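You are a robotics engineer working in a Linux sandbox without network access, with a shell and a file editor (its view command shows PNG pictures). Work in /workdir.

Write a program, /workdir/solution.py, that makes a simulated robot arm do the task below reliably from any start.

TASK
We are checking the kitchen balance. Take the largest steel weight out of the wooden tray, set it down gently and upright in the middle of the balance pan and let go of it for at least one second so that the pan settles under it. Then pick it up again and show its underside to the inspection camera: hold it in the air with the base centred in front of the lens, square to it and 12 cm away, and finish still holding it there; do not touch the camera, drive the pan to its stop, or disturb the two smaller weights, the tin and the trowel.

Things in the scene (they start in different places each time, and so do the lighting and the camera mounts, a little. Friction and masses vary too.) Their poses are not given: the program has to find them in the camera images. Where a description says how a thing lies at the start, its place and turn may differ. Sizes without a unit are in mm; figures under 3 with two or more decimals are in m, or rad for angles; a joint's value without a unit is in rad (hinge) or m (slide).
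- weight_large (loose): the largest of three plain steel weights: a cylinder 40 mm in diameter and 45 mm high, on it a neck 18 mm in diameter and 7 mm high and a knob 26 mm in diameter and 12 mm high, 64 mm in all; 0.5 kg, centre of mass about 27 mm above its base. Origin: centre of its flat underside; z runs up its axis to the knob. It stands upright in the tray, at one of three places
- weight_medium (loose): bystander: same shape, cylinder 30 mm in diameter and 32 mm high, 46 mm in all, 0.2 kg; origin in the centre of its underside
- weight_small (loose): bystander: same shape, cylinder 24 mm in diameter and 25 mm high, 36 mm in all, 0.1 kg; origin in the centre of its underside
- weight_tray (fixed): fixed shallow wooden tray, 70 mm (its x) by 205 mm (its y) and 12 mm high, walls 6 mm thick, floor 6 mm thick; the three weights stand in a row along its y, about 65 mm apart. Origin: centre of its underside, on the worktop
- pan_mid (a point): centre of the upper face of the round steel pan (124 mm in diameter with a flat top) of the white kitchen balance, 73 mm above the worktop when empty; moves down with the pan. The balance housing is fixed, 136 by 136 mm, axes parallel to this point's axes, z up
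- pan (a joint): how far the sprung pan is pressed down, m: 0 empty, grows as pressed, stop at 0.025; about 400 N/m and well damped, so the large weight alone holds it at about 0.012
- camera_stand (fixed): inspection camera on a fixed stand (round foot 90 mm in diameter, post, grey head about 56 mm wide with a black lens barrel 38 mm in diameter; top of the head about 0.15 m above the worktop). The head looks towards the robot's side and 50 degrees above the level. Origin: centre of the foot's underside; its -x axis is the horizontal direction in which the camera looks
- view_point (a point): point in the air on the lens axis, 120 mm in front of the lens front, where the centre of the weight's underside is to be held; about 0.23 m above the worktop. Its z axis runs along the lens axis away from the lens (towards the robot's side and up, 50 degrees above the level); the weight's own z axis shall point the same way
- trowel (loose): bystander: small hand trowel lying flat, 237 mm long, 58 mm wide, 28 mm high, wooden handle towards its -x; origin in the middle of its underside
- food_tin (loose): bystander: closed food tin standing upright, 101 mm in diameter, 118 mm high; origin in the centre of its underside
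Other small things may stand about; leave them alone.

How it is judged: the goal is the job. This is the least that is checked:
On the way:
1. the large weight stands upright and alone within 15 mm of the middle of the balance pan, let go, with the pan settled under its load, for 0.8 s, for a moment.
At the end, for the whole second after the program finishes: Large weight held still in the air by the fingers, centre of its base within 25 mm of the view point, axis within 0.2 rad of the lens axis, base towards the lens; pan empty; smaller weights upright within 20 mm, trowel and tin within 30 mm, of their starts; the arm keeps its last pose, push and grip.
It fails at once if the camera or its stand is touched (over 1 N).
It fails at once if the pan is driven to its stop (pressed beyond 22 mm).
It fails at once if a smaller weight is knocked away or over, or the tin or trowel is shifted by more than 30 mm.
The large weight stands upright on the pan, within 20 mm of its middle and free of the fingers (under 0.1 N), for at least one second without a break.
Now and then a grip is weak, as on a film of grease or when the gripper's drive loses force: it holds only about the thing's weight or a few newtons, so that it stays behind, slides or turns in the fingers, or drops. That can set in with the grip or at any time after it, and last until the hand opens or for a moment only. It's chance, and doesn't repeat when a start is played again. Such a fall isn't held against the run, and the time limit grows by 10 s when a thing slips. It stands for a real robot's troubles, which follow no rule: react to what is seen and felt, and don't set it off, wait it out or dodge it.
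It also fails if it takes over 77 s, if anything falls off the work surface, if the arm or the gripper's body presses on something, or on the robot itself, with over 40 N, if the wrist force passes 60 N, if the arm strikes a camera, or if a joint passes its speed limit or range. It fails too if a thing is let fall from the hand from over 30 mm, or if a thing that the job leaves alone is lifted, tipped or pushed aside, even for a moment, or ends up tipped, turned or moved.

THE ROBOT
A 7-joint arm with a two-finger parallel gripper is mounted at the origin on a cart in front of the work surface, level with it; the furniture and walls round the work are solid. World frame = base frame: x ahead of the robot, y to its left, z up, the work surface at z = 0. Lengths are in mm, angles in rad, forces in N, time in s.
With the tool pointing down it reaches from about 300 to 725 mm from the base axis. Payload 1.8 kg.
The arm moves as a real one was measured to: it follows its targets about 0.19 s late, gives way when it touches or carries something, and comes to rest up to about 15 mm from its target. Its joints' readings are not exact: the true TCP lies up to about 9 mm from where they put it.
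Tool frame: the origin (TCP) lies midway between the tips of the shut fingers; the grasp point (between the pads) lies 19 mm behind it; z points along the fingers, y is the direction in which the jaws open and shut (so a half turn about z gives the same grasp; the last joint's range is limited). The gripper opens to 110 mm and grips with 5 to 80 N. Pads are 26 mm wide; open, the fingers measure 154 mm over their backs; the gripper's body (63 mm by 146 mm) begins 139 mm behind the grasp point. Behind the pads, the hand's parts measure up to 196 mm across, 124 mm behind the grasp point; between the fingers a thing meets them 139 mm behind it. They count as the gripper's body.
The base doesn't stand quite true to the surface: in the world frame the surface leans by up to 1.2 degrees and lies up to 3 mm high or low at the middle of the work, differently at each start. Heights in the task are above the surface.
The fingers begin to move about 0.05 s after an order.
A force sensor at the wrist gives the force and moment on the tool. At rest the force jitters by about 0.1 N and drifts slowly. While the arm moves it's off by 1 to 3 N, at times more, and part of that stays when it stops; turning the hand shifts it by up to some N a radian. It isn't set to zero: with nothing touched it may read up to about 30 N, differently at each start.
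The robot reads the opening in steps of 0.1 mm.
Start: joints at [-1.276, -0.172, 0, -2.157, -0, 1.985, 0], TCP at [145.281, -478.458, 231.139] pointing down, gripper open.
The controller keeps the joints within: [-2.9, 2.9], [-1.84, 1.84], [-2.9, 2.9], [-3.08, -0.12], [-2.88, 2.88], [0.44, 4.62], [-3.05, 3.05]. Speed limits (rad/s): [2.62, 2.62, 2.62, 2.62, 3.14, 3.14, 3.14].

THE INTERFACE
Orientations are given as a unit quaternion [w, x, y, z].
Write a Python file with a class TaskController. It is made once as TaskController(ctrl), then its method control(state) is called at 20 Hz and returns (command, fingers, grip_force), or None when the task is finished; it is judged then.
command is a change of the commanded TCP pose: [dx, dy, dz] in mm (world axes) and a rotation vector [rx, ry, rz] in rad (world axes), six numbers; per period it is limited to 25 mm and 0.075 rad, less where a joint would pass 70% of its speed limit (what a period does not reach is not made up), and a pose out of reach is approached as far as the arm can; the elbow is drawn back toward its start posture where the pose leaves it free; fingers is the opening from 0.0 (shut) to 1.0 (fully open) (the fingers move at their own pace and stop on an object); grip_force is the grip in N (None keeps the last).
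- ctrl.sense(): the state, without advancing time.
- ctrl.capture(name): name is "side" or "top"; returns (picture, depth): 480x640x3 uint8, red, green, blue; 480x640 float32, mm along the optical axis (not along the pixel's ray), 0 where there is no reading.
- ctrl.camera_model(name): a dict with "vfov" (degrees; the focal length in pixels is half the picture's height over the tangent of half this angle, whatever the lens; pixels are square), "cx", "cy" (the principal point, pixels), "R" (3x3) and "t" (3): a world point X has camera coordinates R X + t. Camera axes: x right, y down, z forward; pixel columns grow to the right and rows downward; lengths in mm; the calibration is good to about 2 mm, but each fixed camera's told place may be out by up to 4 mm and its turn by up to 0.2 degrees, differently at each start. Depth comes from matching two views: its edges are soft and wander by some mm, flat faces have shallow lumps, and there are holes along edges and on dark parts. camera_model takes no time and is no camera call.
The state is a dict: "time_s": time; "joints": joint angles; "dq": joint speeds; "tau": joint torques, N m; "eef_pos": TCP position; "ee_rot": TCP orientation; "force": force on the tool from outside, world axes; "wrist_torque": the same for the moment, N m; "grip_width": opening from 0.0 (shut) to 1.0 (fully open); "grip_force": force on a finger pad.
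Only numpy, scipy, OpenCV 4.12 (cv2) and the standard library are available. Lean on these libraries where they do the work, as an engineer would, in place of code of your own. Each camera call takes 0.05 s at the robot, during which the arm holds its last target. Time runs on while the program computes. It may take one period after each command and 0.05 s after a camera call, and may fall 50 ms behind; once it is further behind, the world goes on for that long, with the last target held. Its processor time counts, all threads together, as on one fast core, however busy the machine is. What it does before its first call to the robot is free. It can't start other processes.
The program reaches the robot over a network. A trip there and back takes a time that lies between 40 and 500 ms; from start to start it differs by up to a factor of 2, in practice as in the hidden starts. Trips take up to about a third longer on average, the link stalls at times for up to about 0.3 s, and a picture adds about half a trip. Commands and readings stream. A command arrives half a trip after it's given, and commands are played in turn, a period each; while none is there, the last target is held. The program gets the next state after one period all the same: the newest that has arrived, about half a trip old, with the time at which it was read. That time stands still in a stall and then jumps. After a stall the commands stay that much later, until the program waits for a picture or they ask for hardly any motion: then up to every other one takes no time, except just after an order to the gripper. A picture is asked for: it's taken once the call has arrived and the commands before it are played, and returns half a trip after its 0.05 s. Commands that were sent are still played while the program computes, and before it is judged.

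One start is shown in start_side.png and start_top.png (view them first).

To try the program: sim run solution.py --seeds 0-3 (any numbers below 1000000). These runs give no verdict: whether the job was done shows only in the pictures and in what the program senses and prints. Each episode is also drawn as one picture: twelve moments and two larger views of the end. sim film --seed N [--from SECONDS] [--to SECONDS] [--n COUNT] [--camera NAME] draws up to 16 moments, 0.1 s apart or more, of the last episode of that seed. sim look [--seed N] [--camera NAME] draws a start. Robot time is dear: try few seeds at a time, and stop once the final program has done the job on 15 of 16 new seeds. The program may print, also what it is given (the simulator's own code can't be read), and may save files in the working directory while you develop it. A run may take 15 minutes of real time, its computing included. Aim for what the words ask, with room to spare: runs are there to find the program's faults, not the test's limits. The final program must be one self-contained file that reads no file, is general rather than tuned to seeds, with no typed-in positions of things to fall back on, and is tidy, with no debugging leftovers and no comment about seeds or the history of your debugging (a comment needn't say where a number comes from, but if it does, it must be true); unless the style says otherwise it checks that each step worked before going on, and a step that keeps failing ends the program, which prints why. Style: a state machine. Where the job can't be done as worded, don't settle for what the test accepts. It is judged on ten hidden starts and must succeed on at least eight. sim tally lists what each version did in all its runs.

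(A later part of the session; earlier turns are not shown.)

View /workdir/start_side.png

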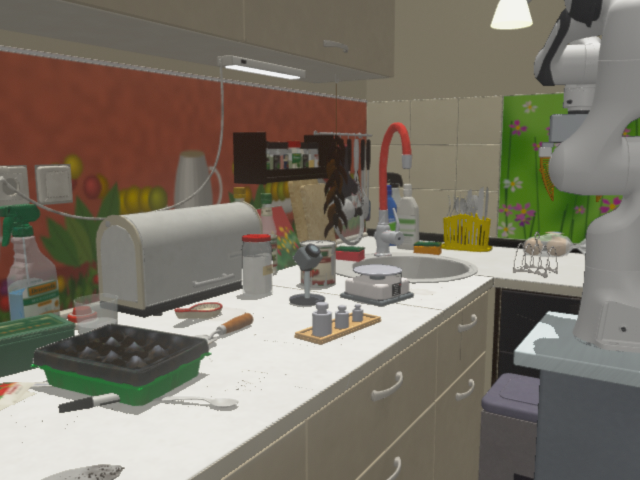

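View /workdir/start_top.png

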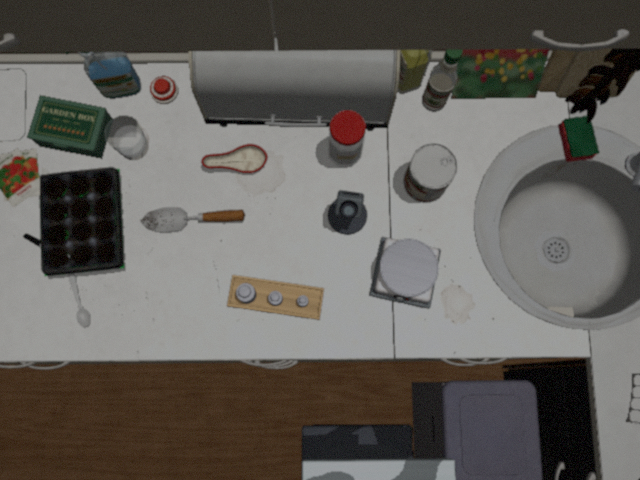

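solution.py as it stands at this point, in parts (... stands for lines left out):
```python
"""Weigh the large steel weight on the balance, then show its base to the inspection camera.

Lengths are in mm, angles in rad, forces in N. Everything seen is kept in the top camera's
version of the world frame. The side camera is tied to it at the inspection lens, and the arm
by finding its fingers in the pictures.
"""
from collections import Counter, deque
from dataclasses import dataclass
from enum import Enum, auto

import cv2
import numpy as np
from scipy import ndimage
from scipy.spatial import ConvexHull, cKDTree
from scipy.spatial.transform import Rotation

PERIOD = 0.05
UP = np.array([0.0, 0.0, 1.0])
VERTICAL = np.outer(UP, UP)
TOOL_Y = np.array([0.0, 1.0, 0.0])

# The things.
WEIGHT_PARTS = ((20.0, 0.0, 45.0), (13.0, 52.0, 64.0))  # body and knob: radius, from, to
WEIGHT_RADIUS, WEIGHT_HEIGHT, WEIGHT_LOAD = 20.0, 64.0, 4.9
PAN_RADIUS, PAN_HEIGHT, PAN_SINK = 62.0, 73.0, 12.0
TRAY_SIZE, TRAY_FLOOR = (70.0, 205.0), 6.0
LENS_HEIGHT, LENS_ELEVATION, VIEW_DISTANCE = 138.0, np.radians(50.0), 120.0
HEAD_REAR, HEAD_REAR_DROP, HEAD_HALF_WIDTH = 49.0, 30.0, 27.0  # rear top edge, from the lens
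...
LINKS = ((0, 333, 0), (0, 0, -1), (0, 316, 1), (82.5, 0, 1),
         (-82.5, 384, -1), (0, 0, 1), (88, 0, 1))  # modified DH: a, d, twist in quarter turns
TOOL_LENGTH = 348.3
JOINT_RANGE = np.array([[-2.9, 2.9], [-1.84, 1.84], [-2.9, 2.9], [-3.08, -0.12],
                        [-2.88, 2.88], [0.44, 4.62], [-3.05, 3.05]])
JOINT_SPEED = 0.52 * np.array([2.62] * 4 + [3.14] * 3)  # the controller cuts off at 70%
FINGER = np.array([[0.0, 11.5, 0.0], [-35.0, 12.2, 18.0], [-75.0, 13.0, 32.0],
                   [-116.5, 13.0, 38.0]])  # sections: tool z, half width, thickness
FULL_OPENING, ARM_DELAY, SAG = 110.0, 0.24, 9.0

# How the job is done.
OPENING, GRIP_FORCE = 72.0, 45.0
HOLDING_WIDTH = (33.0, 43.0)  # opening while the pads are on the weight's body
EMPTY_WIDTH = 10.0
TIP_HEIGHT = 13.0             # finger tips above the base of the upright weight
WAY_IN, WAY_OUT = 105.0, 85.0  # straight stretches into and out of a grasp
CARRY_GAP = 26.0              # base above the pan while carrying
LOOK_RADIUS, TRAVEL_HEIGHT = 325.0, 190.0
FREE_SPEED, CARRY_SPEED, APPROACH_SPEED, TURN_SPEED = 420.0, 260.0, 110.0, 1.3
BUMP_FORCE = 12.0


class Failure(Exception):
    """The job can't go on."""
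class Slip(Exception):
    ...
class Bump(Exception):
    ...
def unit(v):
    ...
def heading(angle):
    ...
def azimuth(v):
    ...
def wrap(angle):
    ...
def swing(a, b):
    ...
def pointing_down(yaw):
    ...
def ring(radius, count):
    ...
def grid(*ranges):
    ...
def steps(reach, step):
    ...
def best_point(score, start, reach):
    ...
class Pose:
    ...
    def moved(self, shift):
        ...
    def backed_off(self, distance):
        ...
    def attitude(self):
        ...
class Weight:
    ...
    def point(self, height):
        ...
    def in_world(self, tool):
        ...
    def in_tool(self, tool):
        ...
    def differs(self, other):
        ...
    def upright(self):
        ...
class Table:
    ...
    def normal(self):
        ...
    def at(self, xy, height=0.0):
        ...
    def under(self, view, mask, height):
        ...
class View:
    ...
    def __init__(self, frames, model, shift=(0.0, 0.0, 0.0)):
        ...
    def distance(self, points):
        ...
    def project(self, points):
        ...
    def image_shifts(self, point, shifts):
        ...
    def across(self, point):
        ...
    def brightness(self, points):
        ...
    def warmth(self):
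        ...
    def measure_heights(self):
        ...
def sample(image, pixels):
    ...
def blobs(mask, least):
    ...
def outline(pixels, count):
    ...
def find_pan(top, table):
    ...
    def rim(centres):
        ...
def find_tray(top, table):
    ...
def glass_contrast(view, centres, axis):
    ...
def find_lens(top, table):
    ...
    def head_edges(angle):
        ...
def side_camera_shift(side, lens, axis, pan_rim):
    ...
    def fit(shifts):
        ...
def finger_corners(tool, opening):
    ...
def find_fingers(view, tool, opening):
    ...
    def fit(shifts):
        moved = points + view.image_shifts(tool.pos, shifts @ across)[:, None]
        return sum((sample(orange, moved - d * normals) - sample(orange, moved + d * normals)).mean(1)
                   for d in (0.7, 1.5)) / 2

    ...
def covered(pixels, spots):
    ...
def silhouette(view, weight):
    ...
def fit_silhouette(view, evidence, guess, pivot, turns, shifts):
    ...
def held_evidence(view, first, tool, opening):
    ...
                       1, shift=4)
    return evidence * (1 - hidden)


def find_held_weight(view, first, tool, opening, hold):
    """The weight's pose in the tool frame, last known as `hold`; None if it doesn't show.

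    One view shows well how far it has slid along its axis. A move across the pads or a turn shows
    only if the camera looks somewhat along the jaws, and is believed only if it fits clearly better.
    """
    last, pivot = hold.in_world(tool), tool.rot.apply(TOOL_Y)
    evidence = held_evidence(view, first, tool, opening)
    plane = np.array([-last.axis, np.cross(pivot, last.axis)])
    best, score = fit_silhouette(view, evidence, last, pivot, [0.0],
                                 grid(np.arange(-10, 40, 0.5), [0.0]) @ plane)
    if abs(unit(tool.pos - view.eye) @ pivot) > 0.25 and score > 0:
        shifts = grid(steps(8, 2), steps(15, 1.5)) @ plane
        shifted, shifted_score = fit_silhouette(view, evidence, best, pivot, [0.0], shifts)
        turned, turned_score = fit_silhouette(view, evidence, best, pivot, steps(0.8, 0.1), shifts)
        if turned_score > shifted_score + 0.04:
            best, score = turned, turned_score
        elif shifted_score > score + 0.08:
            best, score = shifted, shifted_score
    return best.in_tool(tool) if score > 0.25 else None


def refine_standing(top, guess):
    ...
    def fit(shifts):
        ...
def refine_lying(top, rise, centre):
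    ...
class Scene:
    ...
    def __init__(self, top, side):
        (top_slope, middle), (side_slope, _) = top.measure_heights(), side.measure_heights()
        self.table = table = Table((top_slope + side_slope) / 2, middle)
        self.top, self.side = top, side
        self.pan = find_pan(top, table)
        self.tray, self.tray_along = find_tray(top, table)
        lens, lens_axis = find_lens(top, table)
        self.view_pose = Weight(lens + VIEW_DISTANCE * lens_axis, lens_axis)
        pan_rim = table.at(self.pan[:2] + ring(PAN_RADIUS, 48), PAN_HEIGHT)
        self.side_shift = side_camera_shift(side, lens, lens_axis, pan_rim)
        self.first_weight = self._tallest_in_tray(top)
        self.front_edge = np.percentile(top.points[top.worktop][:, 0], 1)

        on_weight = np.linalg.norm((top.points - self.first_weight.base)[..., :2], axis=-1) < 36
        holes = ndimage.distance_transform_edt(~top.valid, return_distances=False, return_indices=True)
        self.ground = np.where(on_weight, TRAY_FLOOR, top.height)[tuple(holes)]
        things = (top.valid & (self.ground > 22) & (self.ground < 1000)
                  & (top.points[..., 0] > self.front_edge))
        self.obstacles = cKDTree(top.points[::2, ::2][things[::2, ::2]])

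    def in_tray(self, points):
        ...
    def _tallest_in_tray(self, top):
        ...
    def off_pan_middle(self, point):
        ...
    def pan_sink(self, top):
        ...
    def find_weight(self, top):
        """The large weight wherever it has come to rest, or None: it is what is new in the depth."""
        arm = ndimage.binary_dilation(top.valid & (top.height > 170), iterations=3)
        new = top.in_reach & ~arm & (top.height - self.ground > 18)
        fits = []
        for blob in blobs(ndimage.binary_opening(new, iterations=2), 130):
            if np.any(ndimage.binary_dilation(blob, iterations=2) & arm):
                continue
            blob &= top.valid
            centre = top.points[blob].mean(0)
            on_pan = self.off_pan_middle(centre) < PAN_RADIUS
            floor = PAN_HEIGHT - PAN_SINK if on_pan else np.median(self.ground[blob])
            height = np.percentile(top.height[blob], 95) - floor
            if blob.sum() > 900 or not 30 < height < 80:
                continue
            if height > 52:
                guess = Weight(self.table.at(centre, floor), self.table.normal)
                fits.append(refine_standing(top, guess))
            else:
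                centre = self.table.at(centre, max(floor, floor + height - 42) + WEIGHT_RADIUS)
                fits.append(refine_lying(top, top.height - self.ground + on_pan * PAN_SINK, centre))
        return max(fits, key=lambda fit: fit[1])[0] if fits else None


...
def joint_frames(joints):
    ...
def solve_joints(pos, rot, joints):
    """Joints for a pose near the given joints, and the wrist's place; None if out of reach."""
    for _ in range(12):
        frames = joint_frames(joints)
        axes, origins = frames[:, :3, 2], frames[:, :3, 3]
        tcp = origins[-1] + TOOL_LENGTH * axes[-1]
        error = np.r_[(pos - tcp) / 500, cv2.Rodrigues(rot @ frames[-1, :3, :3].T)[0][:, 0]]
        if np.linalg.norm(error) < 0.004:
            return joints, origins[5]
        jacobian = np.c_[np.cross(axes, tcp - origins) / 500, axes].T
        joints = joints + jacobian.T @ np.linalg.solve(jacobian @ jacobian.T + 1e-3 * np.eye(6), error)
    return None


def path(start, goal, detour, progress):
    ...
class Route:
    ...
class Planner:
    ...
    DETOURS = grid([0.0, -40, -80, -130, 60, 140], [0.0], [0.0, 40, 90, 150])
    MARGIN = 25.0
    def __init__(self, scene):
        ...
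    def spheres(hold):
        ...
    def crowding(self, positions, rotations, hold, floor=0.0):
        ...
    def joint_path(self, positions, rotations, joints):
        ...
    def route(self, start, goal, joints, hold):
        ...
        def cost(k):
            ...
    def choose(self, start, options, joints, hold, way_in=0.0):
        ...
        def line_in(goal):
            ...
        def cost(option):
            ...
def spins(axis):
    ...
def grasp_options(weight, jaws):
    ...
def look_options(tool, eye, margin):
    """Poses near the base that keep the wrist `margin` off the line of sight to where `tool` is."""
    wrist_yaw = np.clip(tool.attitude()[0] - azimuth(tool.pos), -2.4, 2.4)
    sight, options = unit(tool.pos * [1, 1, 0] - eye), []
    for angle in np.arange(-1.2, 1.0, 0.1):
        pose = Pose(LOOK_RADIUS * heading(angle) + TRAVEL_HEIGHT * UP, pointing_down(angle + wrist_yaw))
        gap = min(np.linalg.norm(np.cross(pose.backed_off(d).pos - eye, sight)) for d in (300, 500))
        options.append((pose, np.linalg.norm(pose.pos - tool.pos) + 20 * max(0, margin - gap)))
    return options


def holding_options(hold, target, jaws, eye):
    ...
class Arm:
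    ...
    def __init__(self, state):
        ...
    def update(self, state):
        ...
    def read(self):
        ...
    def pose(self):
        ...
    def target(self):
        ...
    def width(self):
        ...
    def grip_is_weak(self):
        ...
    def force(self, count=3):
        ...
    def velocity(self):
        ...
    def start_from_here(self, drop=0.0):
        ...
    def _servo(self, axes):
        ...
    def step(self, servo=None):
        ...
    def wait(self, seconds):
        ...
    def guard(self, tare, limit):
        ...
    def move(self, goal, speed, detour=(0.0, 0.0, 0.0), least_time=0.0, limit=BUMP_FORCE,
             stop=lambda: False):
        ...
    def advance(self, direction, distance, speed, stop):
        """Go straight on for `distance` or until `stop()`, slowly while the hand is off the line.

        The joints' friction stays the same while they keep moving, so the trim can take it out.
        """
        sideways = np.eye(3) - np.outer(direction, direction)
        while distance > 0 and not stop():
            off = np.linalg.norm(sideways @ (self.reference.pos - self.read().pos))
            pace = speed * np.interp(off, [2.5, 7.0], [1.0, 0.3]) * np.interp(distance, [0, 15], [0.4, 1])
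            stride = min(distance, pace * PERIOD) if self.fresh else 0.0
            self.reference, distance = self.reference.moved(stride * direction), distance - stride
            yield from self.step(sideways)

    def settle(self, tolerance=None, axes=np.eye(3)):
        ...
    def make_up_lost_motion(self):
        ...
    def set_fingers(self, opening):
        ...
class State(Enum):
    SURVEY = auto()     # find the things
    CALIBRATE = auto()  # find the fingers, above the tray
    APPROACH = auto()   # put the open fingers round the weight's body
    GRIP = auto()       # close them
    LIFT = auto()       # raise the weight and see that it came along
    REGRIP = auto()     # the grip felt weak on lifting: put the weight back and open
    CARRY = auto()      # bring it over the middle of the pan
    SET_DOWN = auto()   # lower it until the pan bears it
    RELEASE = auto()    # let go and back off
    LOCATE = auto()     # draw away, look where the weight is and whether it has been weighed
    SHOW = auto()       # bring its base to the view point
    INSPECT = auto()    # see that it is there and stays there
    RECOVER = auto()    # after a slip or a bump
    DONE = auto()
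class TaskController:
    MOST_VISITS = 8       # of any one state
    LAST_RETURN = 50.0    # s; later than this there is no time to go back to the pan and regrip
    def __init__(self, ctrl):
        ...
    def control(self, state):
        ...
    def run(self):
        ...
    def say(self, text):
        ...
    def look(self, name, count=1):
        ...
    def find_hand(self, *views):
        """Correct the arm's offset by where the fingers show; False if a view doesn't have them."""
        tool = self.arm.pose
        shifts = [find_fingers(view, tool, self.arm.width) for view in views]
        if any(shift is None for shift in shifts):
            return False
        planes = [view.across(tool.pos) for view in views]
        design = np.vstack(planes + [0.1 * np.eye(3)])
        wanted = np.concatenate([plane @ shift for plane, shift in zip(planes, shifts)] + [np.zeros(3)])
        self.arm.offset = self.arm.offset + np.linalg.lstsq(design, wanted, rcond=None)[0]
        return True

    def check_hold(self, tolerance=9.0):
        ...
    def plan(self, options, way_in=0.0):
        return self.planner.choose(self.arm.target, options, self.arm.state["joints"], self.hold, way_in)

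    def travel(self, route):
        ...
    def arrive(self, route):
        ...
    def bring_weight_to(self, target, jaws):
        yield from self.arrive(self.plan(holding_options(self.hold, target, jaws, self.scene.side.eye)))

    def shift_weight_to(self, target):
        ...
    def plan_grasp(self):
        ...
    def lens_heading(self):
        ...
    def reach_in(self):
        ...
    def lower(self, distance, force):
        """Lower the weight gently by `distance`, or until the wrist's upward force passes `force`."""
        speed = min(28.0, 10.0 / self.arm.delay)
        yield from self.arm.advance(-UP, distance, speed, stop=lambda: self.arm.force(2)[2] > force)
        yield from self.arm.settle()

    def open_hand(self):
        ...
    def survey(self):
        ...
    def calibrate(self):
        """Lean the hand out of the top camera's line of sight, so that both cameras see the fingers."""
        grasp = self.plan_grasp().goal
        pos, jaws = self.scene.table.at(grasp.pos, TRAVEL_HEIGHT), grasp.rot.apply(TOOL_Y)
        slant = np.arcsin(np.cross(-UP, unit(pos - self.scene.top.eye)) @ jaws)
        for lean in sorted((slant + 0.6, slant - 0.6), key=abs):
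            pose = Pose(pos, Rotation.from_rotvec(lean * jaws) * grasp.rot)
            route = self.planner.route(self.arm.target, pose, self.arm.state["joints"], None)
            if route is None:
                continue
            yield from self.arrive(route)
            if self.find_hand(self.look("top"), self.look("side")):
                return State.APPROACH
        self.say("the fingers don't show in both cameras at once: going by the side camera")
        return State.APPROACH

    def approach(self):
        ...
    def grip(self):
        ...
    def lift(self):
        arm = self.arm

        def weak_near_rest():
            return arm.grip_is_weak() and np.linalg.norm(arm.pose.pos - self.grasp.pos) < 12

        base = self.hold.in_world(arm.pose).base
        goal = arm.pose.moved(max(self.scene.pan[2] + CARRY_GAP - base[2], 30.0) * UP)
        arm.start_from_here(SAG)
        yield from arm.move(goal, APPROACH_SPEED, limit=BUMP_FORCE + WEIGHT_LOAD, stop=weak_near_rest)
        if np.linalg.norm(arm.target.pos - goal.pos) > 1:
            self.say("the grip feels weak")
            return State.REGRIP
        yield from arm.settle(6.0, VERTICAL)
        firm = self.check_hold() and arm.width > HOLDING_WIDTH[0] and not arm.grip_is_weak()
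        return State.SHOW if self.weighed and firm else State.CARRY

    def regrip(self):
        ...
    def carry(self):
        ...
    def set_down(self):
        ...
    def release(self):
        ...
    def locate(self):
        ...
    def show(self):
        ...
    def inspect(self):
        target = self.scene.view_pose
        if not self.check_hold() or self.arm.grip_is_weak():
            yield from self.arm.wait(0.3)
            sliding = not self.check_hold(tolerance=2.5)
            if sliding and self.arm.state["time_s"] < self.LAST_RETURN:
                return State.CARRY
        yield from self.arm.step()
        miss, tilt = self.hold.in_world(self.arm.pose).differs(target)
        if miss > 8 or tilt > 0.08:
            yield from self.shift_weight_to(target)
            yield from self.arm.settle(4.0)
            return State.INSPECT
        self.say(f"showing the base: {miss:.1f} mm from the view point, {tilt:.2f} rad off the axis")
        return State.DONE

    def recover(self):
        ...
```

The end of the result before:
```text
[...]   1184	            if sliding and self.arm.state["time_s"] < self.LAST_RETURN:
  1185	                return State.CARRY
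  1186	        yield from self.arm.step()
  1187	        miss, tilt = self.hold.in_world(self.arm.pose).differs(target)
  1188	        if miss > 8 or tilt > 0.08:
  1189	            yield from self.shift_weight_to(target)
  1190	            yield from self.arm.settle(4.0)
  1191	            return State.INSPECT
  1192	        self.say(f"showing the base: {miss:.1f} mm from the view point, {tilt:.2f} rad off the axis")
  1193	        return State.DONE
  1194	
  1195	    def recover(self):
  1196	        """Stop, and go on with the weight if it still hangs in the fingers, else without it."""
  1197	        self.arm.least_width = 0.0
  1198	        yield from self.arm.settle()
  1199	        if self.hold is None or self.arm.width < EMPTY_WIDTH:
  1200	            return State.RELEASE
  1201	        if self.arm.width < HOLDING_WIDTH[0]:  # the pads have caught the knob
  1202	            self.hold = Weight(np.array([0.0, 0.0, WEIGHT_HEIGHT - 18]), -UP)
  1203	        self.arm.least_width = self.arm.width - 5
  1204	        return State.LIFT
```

```bash
cd /workdir && sed -n 318,357p solution.py; echo ......; sed -n 892,926p solution.py; awk 'length>100{print FILENAME": "FNR": "length}' solution.py; cat ed.py
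```

```text
        ridge = rear + np.outer(np.linspace(5, 24, 8), 1.6 * UP - back)
        points = np.r_[rear + np.outer(np.linspace(-20, 20, 16), left),
                       ridge + HEAD_HALF_WIDTH * left, ridge - HEAD_HALF_WIDTH * left]
        out = 2 * np.repeat([back, left, -left], [16, 8, 8], axis=0)
        return np.mean(top.brightness(points + out) - top.brightness(points - out))

    angle = max(azimuth(lens) + steps(1.3, 0.01), key=head_edges)
    axis = np.sin(LENS_ELEVATION) * UP - np.cos(LENS_ELEVATION) * heading(angle)
    return lens, swing(UP, table.normal).apply(axis)


def side_camera_shift(side, lens, axis, pan_rim):
    """How far from its model's prediction the side camera shows the lens and the pan."""
    across = side.across(lens)
    rim, normals = outline(side.project(pan_rim), 80)

    def fit(shifts):
        moved = rim + side.image_shifts(pan_rim.mean(0), shifts @ across)[:, None]
        step = abs(sample(side.grey, moved + normals) - sample(side.grey, moved - normals))
        return glass_contrast(side, lens + shifts @ across, axis) + 70 * np.mean(step / (step + 15), 1)

    return best_point(fit, np.zeros(2), 20.0)[0] @ across


def finger_corners(tool, opening):
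    """The corners of each of the two fingers, in the world."""
    corners = np.array([[side * half, opening / 2 + 1 + back * thickness, z]
                        for z, half, thickness in FINGER for side in (-1, 1) for back in (0, 1)])
    return [tool.pos + tool.rot.apply(corners * [1, side, 1]) for side in (-1, 1)]


def find_fingers(view, tool, opening):
    """The shift of `tool`, square to the line of sight, that fits the fingers; None if unseen."""
    edges = [outline(view.project(corners), 80) for corners in finger_corners(tool, opening)]
    points, normals = (np.concatenate(part) for part in zip(*edges))
    inside = grid([0.0], np.outer([-1, 1], opening / 2 + np.arange(4, 20, 2)).ravel(),
                  np.arange(-80.0, -30, 5))
    warmth, across = view.warmth(), view.across(tool.pos)
    typical = np.percentile(sample(warmth, view.project(tool.pos + tool.rot.apply(inside))), 75)
    if typical < 0.2:
......
    GRIP = auto()       # close them
    LIFT = auto()       # raise the weight and see that it came along
    REGRIP = auto()     # the grip felt weak on lifting: put the weight back and open
    CARRY = auto()      # bring it over the middle of the pan
    SET_DOWN = auto()   # lower it until the pan bears it
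    RELEASE = auto()    # let go and back off
    LOCATE = auto()     # draw away, look where the weight is and whether it has been weighed
    SHOW = auto()       # bring its base to the view point
    INSPECT = auto()    # see that it is there and stays there
    RECOVER = auto()    # after a slip or a bump
    DONE = auto()


class TaskController:
    MOST_VISITS = 8       # of any one state
    LAST_RETURN = 50.0    # s; later than this there is no time to go back to the pan and regrip

    def __init__(self, ctrl):
        self.ctrl = ctrl
        self.arm = self.scene = self.planner = None
        self.weight = None      # its pose in the world when it last rested
        self.grasp = None       # the tool pose from which it is taken
        self.empty_force = 0.0  # upward wrist force there, before gripping
        self.hold = None        # its pose in the tool frame, while it is held
        self.placed = False     # it was set down on the pan, which is still to be checked
        self.weighed = False
        self.machine = self.run()

    def control(self, state):
        if self.arm is None:
            self.arm = Arm(state)
        self.arm.update(state)
        command = next(self.machine, None)
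        if command is None:
            return None
solution.py: 337: 103
solution.py: 363: 102
solution.py: 425: 101
solution.py: 494: 103
solution.py: 522: 101
solution.py: 567: 103
solution.py: 701: 104
solution.py: 843: 106
solution.py: 970: 104
solution.py: 992: 105
solution.py: 1004: 104
solution.py: 1028: 102
solution.py: 1055: 104
solution.py: 1099: 102
solution.py: 1192: 101
s=open('solution.py').read()
def rep(a,b):
    global s
    assert s.count(a)==1,(s.count(a),a)
    s=s.replace(a,b)
def between(a,b,new):
    global s
    i=s.index(a);j=s.index(b,i) if b else len(s)
    s=s[:i]+new+s[j:]
def save(): open('solution.py','w').write(s)
```

```bash
cd /workdir && cp solution.py before_tidy.py && cat > e_tidy.py <<'EOF'
from ed import *
rep('''version of the world frame. The side camera is tied to it at the inspection lens, and the arm
by finding its fingers in the pictures.''','''version of the world frame. The side camera is tied to it at the inspection lens and the pan's
rim, and the arm by finding its fingers in the pictures.''')
rep('VERTICAL = np.outer(UP, UP)\n','VERTICAL = np.outer(UP, UP)  # keeps only the vertical part of a vector\n')
rep('FULL_OPENING, ARM_DELAY, SAG = 110.0, 0.24, 9.0\n','''FULL_OPENING = 110.0
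ARM_DELAY = 0.24  # how late the arm follows a command that has reached it, s
SAG = 9.0         # how far it gives way under the weight
''')
between('OPENING, GRIP_FORCE = 72.0','LOOK_RADIUS','''OPENING, GRIP_FORCE = 72.0, 45.0
HOLDING_WIDTH = (33.0, 43.0)   # opening while the pads are on the weight's body
EMPTY_WIDTH = 10.0             # below this opening nothing is between them
TIP_HEIGHT = 13.0              # finger tips above the base of the upright weight
WAY_IN, WAY_OUT = 105.0, 85.0  # straight stretches into and out of a grasp
CARRY_GAP = 26.0               # base above the pan while carrying
''')
rep('''        return glass_contrast(side, lens + shifts @ across, axis) + 70 * np.mean(step / (step + 15), 1)
''','''        rim_contrast = 70 * np.mean(step / (step + 15), 1)
        return glass_contrast(side, lens + shifts @ across, axis) + rim_contrast
''')
rep('''        return sum((sample(orange, moved - d * normals) - sample(orange, moved + d * normals)).mean(1)
                   for d in (0.7, 1.5)) / 2
''','''        return sum(sample(orange, moved - d * normals) - sample(orange, moved + d * normals)
                   for d in (0.7, 1.5)).mean(1) / 2
''')
rep('''    One view shows well how far it has slid along its axis. A move across the pads or a turn shows
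    only if the camera looks somewhat along the jaws, and is believed only if it fits clearly better.
''','''    One view shows well how far it has slid along its axis. A move across the pads or a turn
    shows only if the camera looks somewhat along the jaws, and is believed only if it fits
    clearly better.
''')
rep('''        holes = ndimage.distance_transform_edt(~top.valid, return_distances=False, return_indices=True)
        self.ground = np.where(on_weight, TRAY_FLOOR, top.height)[tuple(holes)]
''','''        nearest_valid = ndimage.distance_transform_edt(~top.valid, return_distances=False,
                                                       return_indices=True)
        self.ground = np.where(on_weight, TRAY_FLOOR, top.height)[tuple(nearest_valid)]
''')
rep('"""The large weight wherever it has come to rest, or None: it is what is new in the depth."""','"""The large weight wherever it has come to rest, or None: it is new in the depth."""')
rep('''        joints = joints + jacobian.T @ np.linalg.solve(jacobian @ jacobian.T + 1e-3 * np.eye(6), error)
''','''        damped = jacobian @ jacobian.T + 1e-3 * np.eye(6)
        joints = joints + jacobian.T @ np.linalg.solve(damped, error)
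''')
rep('''        pose = Pose(LOOK_RADIUS * heading(angle) + TRAVEL_HEIGHT * UP, pointing_down(angle + wrist_yaw))
''','''        pose = Pose(LOOK_RADIUS * heading(angle) + TRAVEL_HEIGHT * UP,
                    pointing_down(angle + wrist_yaw))
''')
rep('''            pace = speed * np.interp(off, [2.5, 7.0], [1.0, 0.3]) * np.interp(distance, [0, 15], [0.4, 1])
''','''            pace = (speed * np.interp(off, [2.5, 7.0], [1.0, 0.3])
                    * np.interp(distance, [0, 15], [0.4, 1]))
''')
rep('''        wanted = np.concatenate([plane @ shift for plane, shift in zip(planes, shifts)] + [np.zeros(3)])
''','''        wanted = np.concatenate([plane @ shift for plane, shift in zip(planes, shifts)]
                                + [np.zeros(3)])
''')
rep('''        return self.planner.choose(self.arm.target, options, self.arm.state["joints"], self.hold, way_in)
''','''        joints = self.arm.state["joints"]
        return self.planner.choose(self.arm.target, options, joints, self.hold, way_in)
''')
rep('''        yield from self.arrive(self.plan(holding_options(self.hold, target, jaws, self.scene.side.eye)))
''','''        options = holding_options(self.hold, target, jaws, self.scene.side.eye)
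        yield from self.arrive(self.plan(options))
''')
rep('''        speed = min(28.0, 10.0 / self.arm.delay)
        yield from self.arm.advance(-UP, distance, speed, stop=lambda: self.arm.force(2)[2] > force)
        yield from self.arm.settle()
''','''        arm = self.arm
        speed = min(28.0, 10.0 / arm.delay)
        yield from arm.advance(-UP, distance, speed, stop=lambda: arm.force(2)[2] > force)
        yield from arm.settle()
''')
rep('"""Lean the hand out of the top camera\'s line of sight, so that both cameras see the fingers."""','"""Lean the hand out of the top camera\'s line of sight, so that both see the fingers."""')
rep('''        yield from arm.move(goal, APPROACH_SPEED, limit=BUMP_FORCE + WEIGHT_LOAD, stop=weak_near_rest)
''','''        yield from arm.move(goal, APPROACH_SPEED, limit=BUMP_FORCE + WEIGHT_LOAD,
                            stop=weak_near_rest)
''')
rep('''        self.say(f"showing the base: {miss:.1f} mm from the view point, {tilt:.2f} rad off the axis")
''','''        self.say(f"showing the base: {miss:.1f} mm from the view point, "
                 f"{tilt:.2f} rad off the axis")
''')
rep("so that both see the fingers.","so both cameras see the fingers.")
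save()
EOF
python3 e_tidy.py && awk 'length>100{print FILENAME": "FNR": "length}' solution.py; python3 -m py_compile solution.py && python3 -m pyflakes solution.py 2>&1 | head; md5sum solution.py; time sim run solution.py --seeds 100-103
```

```text
solution.py: 1039: 102
d1e2b61cd3705d5d2db96b49232929c9  solution.py
seed 100: ran (35.0 s, 1.02 s of it while the program computed)
  peaks (forces smoothed over 0.04 s; joint_speed as a share of its limit): {'wrist_N': 6.4, 'joint_speed': 0.43}
  printed:
     22.9 s  weighed: 4.9 mm from the middle, pan down by 12.0 mm
     33.6 s  showing the base: 2.4 mm from the view point, 0.03 rad off the axis
seed 101: ran (32.82 s, 1.12 s of it while the program computed)
  peaks (forces smoothed over 0.04 s; joint_speed as a share of its limit): {'wrist_N': 6.06, 'joint_speed': 0.42}
  printed:
     20.7 s  weighed: 2.4 mm from the middle, pan down by 10.8 mm
     31.4 s  showing the base: 2.4 mm from the view point, 0.03 rad off the axis
seed 102: ran (36.16 s, 0.99 s of it while the program computed)
  peaks (forces smoothed over 0.04 s; joint_speed as a share of its limit): {'wrist_N': 6.08, 'joint_speed': 0.45}
  printed:
     23.2 s  weighed: 7.5 mm from the middle, pan down by 10.3 mm
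     34.7 s  showing the base: 3.7 mm from the view point, 0.03 rad off the axis
seed 103: ran (33.17 s, 1.02 s of it while the program computed)
  peaks (forces smoothed over 0.04 s; joint_speed as a share of its limit): {'wrist_N': 6.05, 'joint_speed': 0.41}
  printed:
     20.9 s  weighed: 5.5 mm from the middle, pan down by 12.0 mm
     31.7 s  showing the base: 2.0 mm from the view point, 0.03 rad off the axis
seed 100 drawn, picture: /workdir/pics/film_40_100.png
seed 101 drawn, picture: /workdir/pics/film_40_101.png
seed 102 drawn, picture: /workdir/pics/film_40_102.png
seed 103 drawn, picture: /workdir/pics/film_40_103.png
4 run

real	1m0.730s
user	0m0.030s
sys	0m0.005s
```

View /workdir/pics/film_40_100.png

View /workdir/pics/film_40_101.png

View /workdir/pics/film_40_102.png

View /workdir/pics/film_40_103.png

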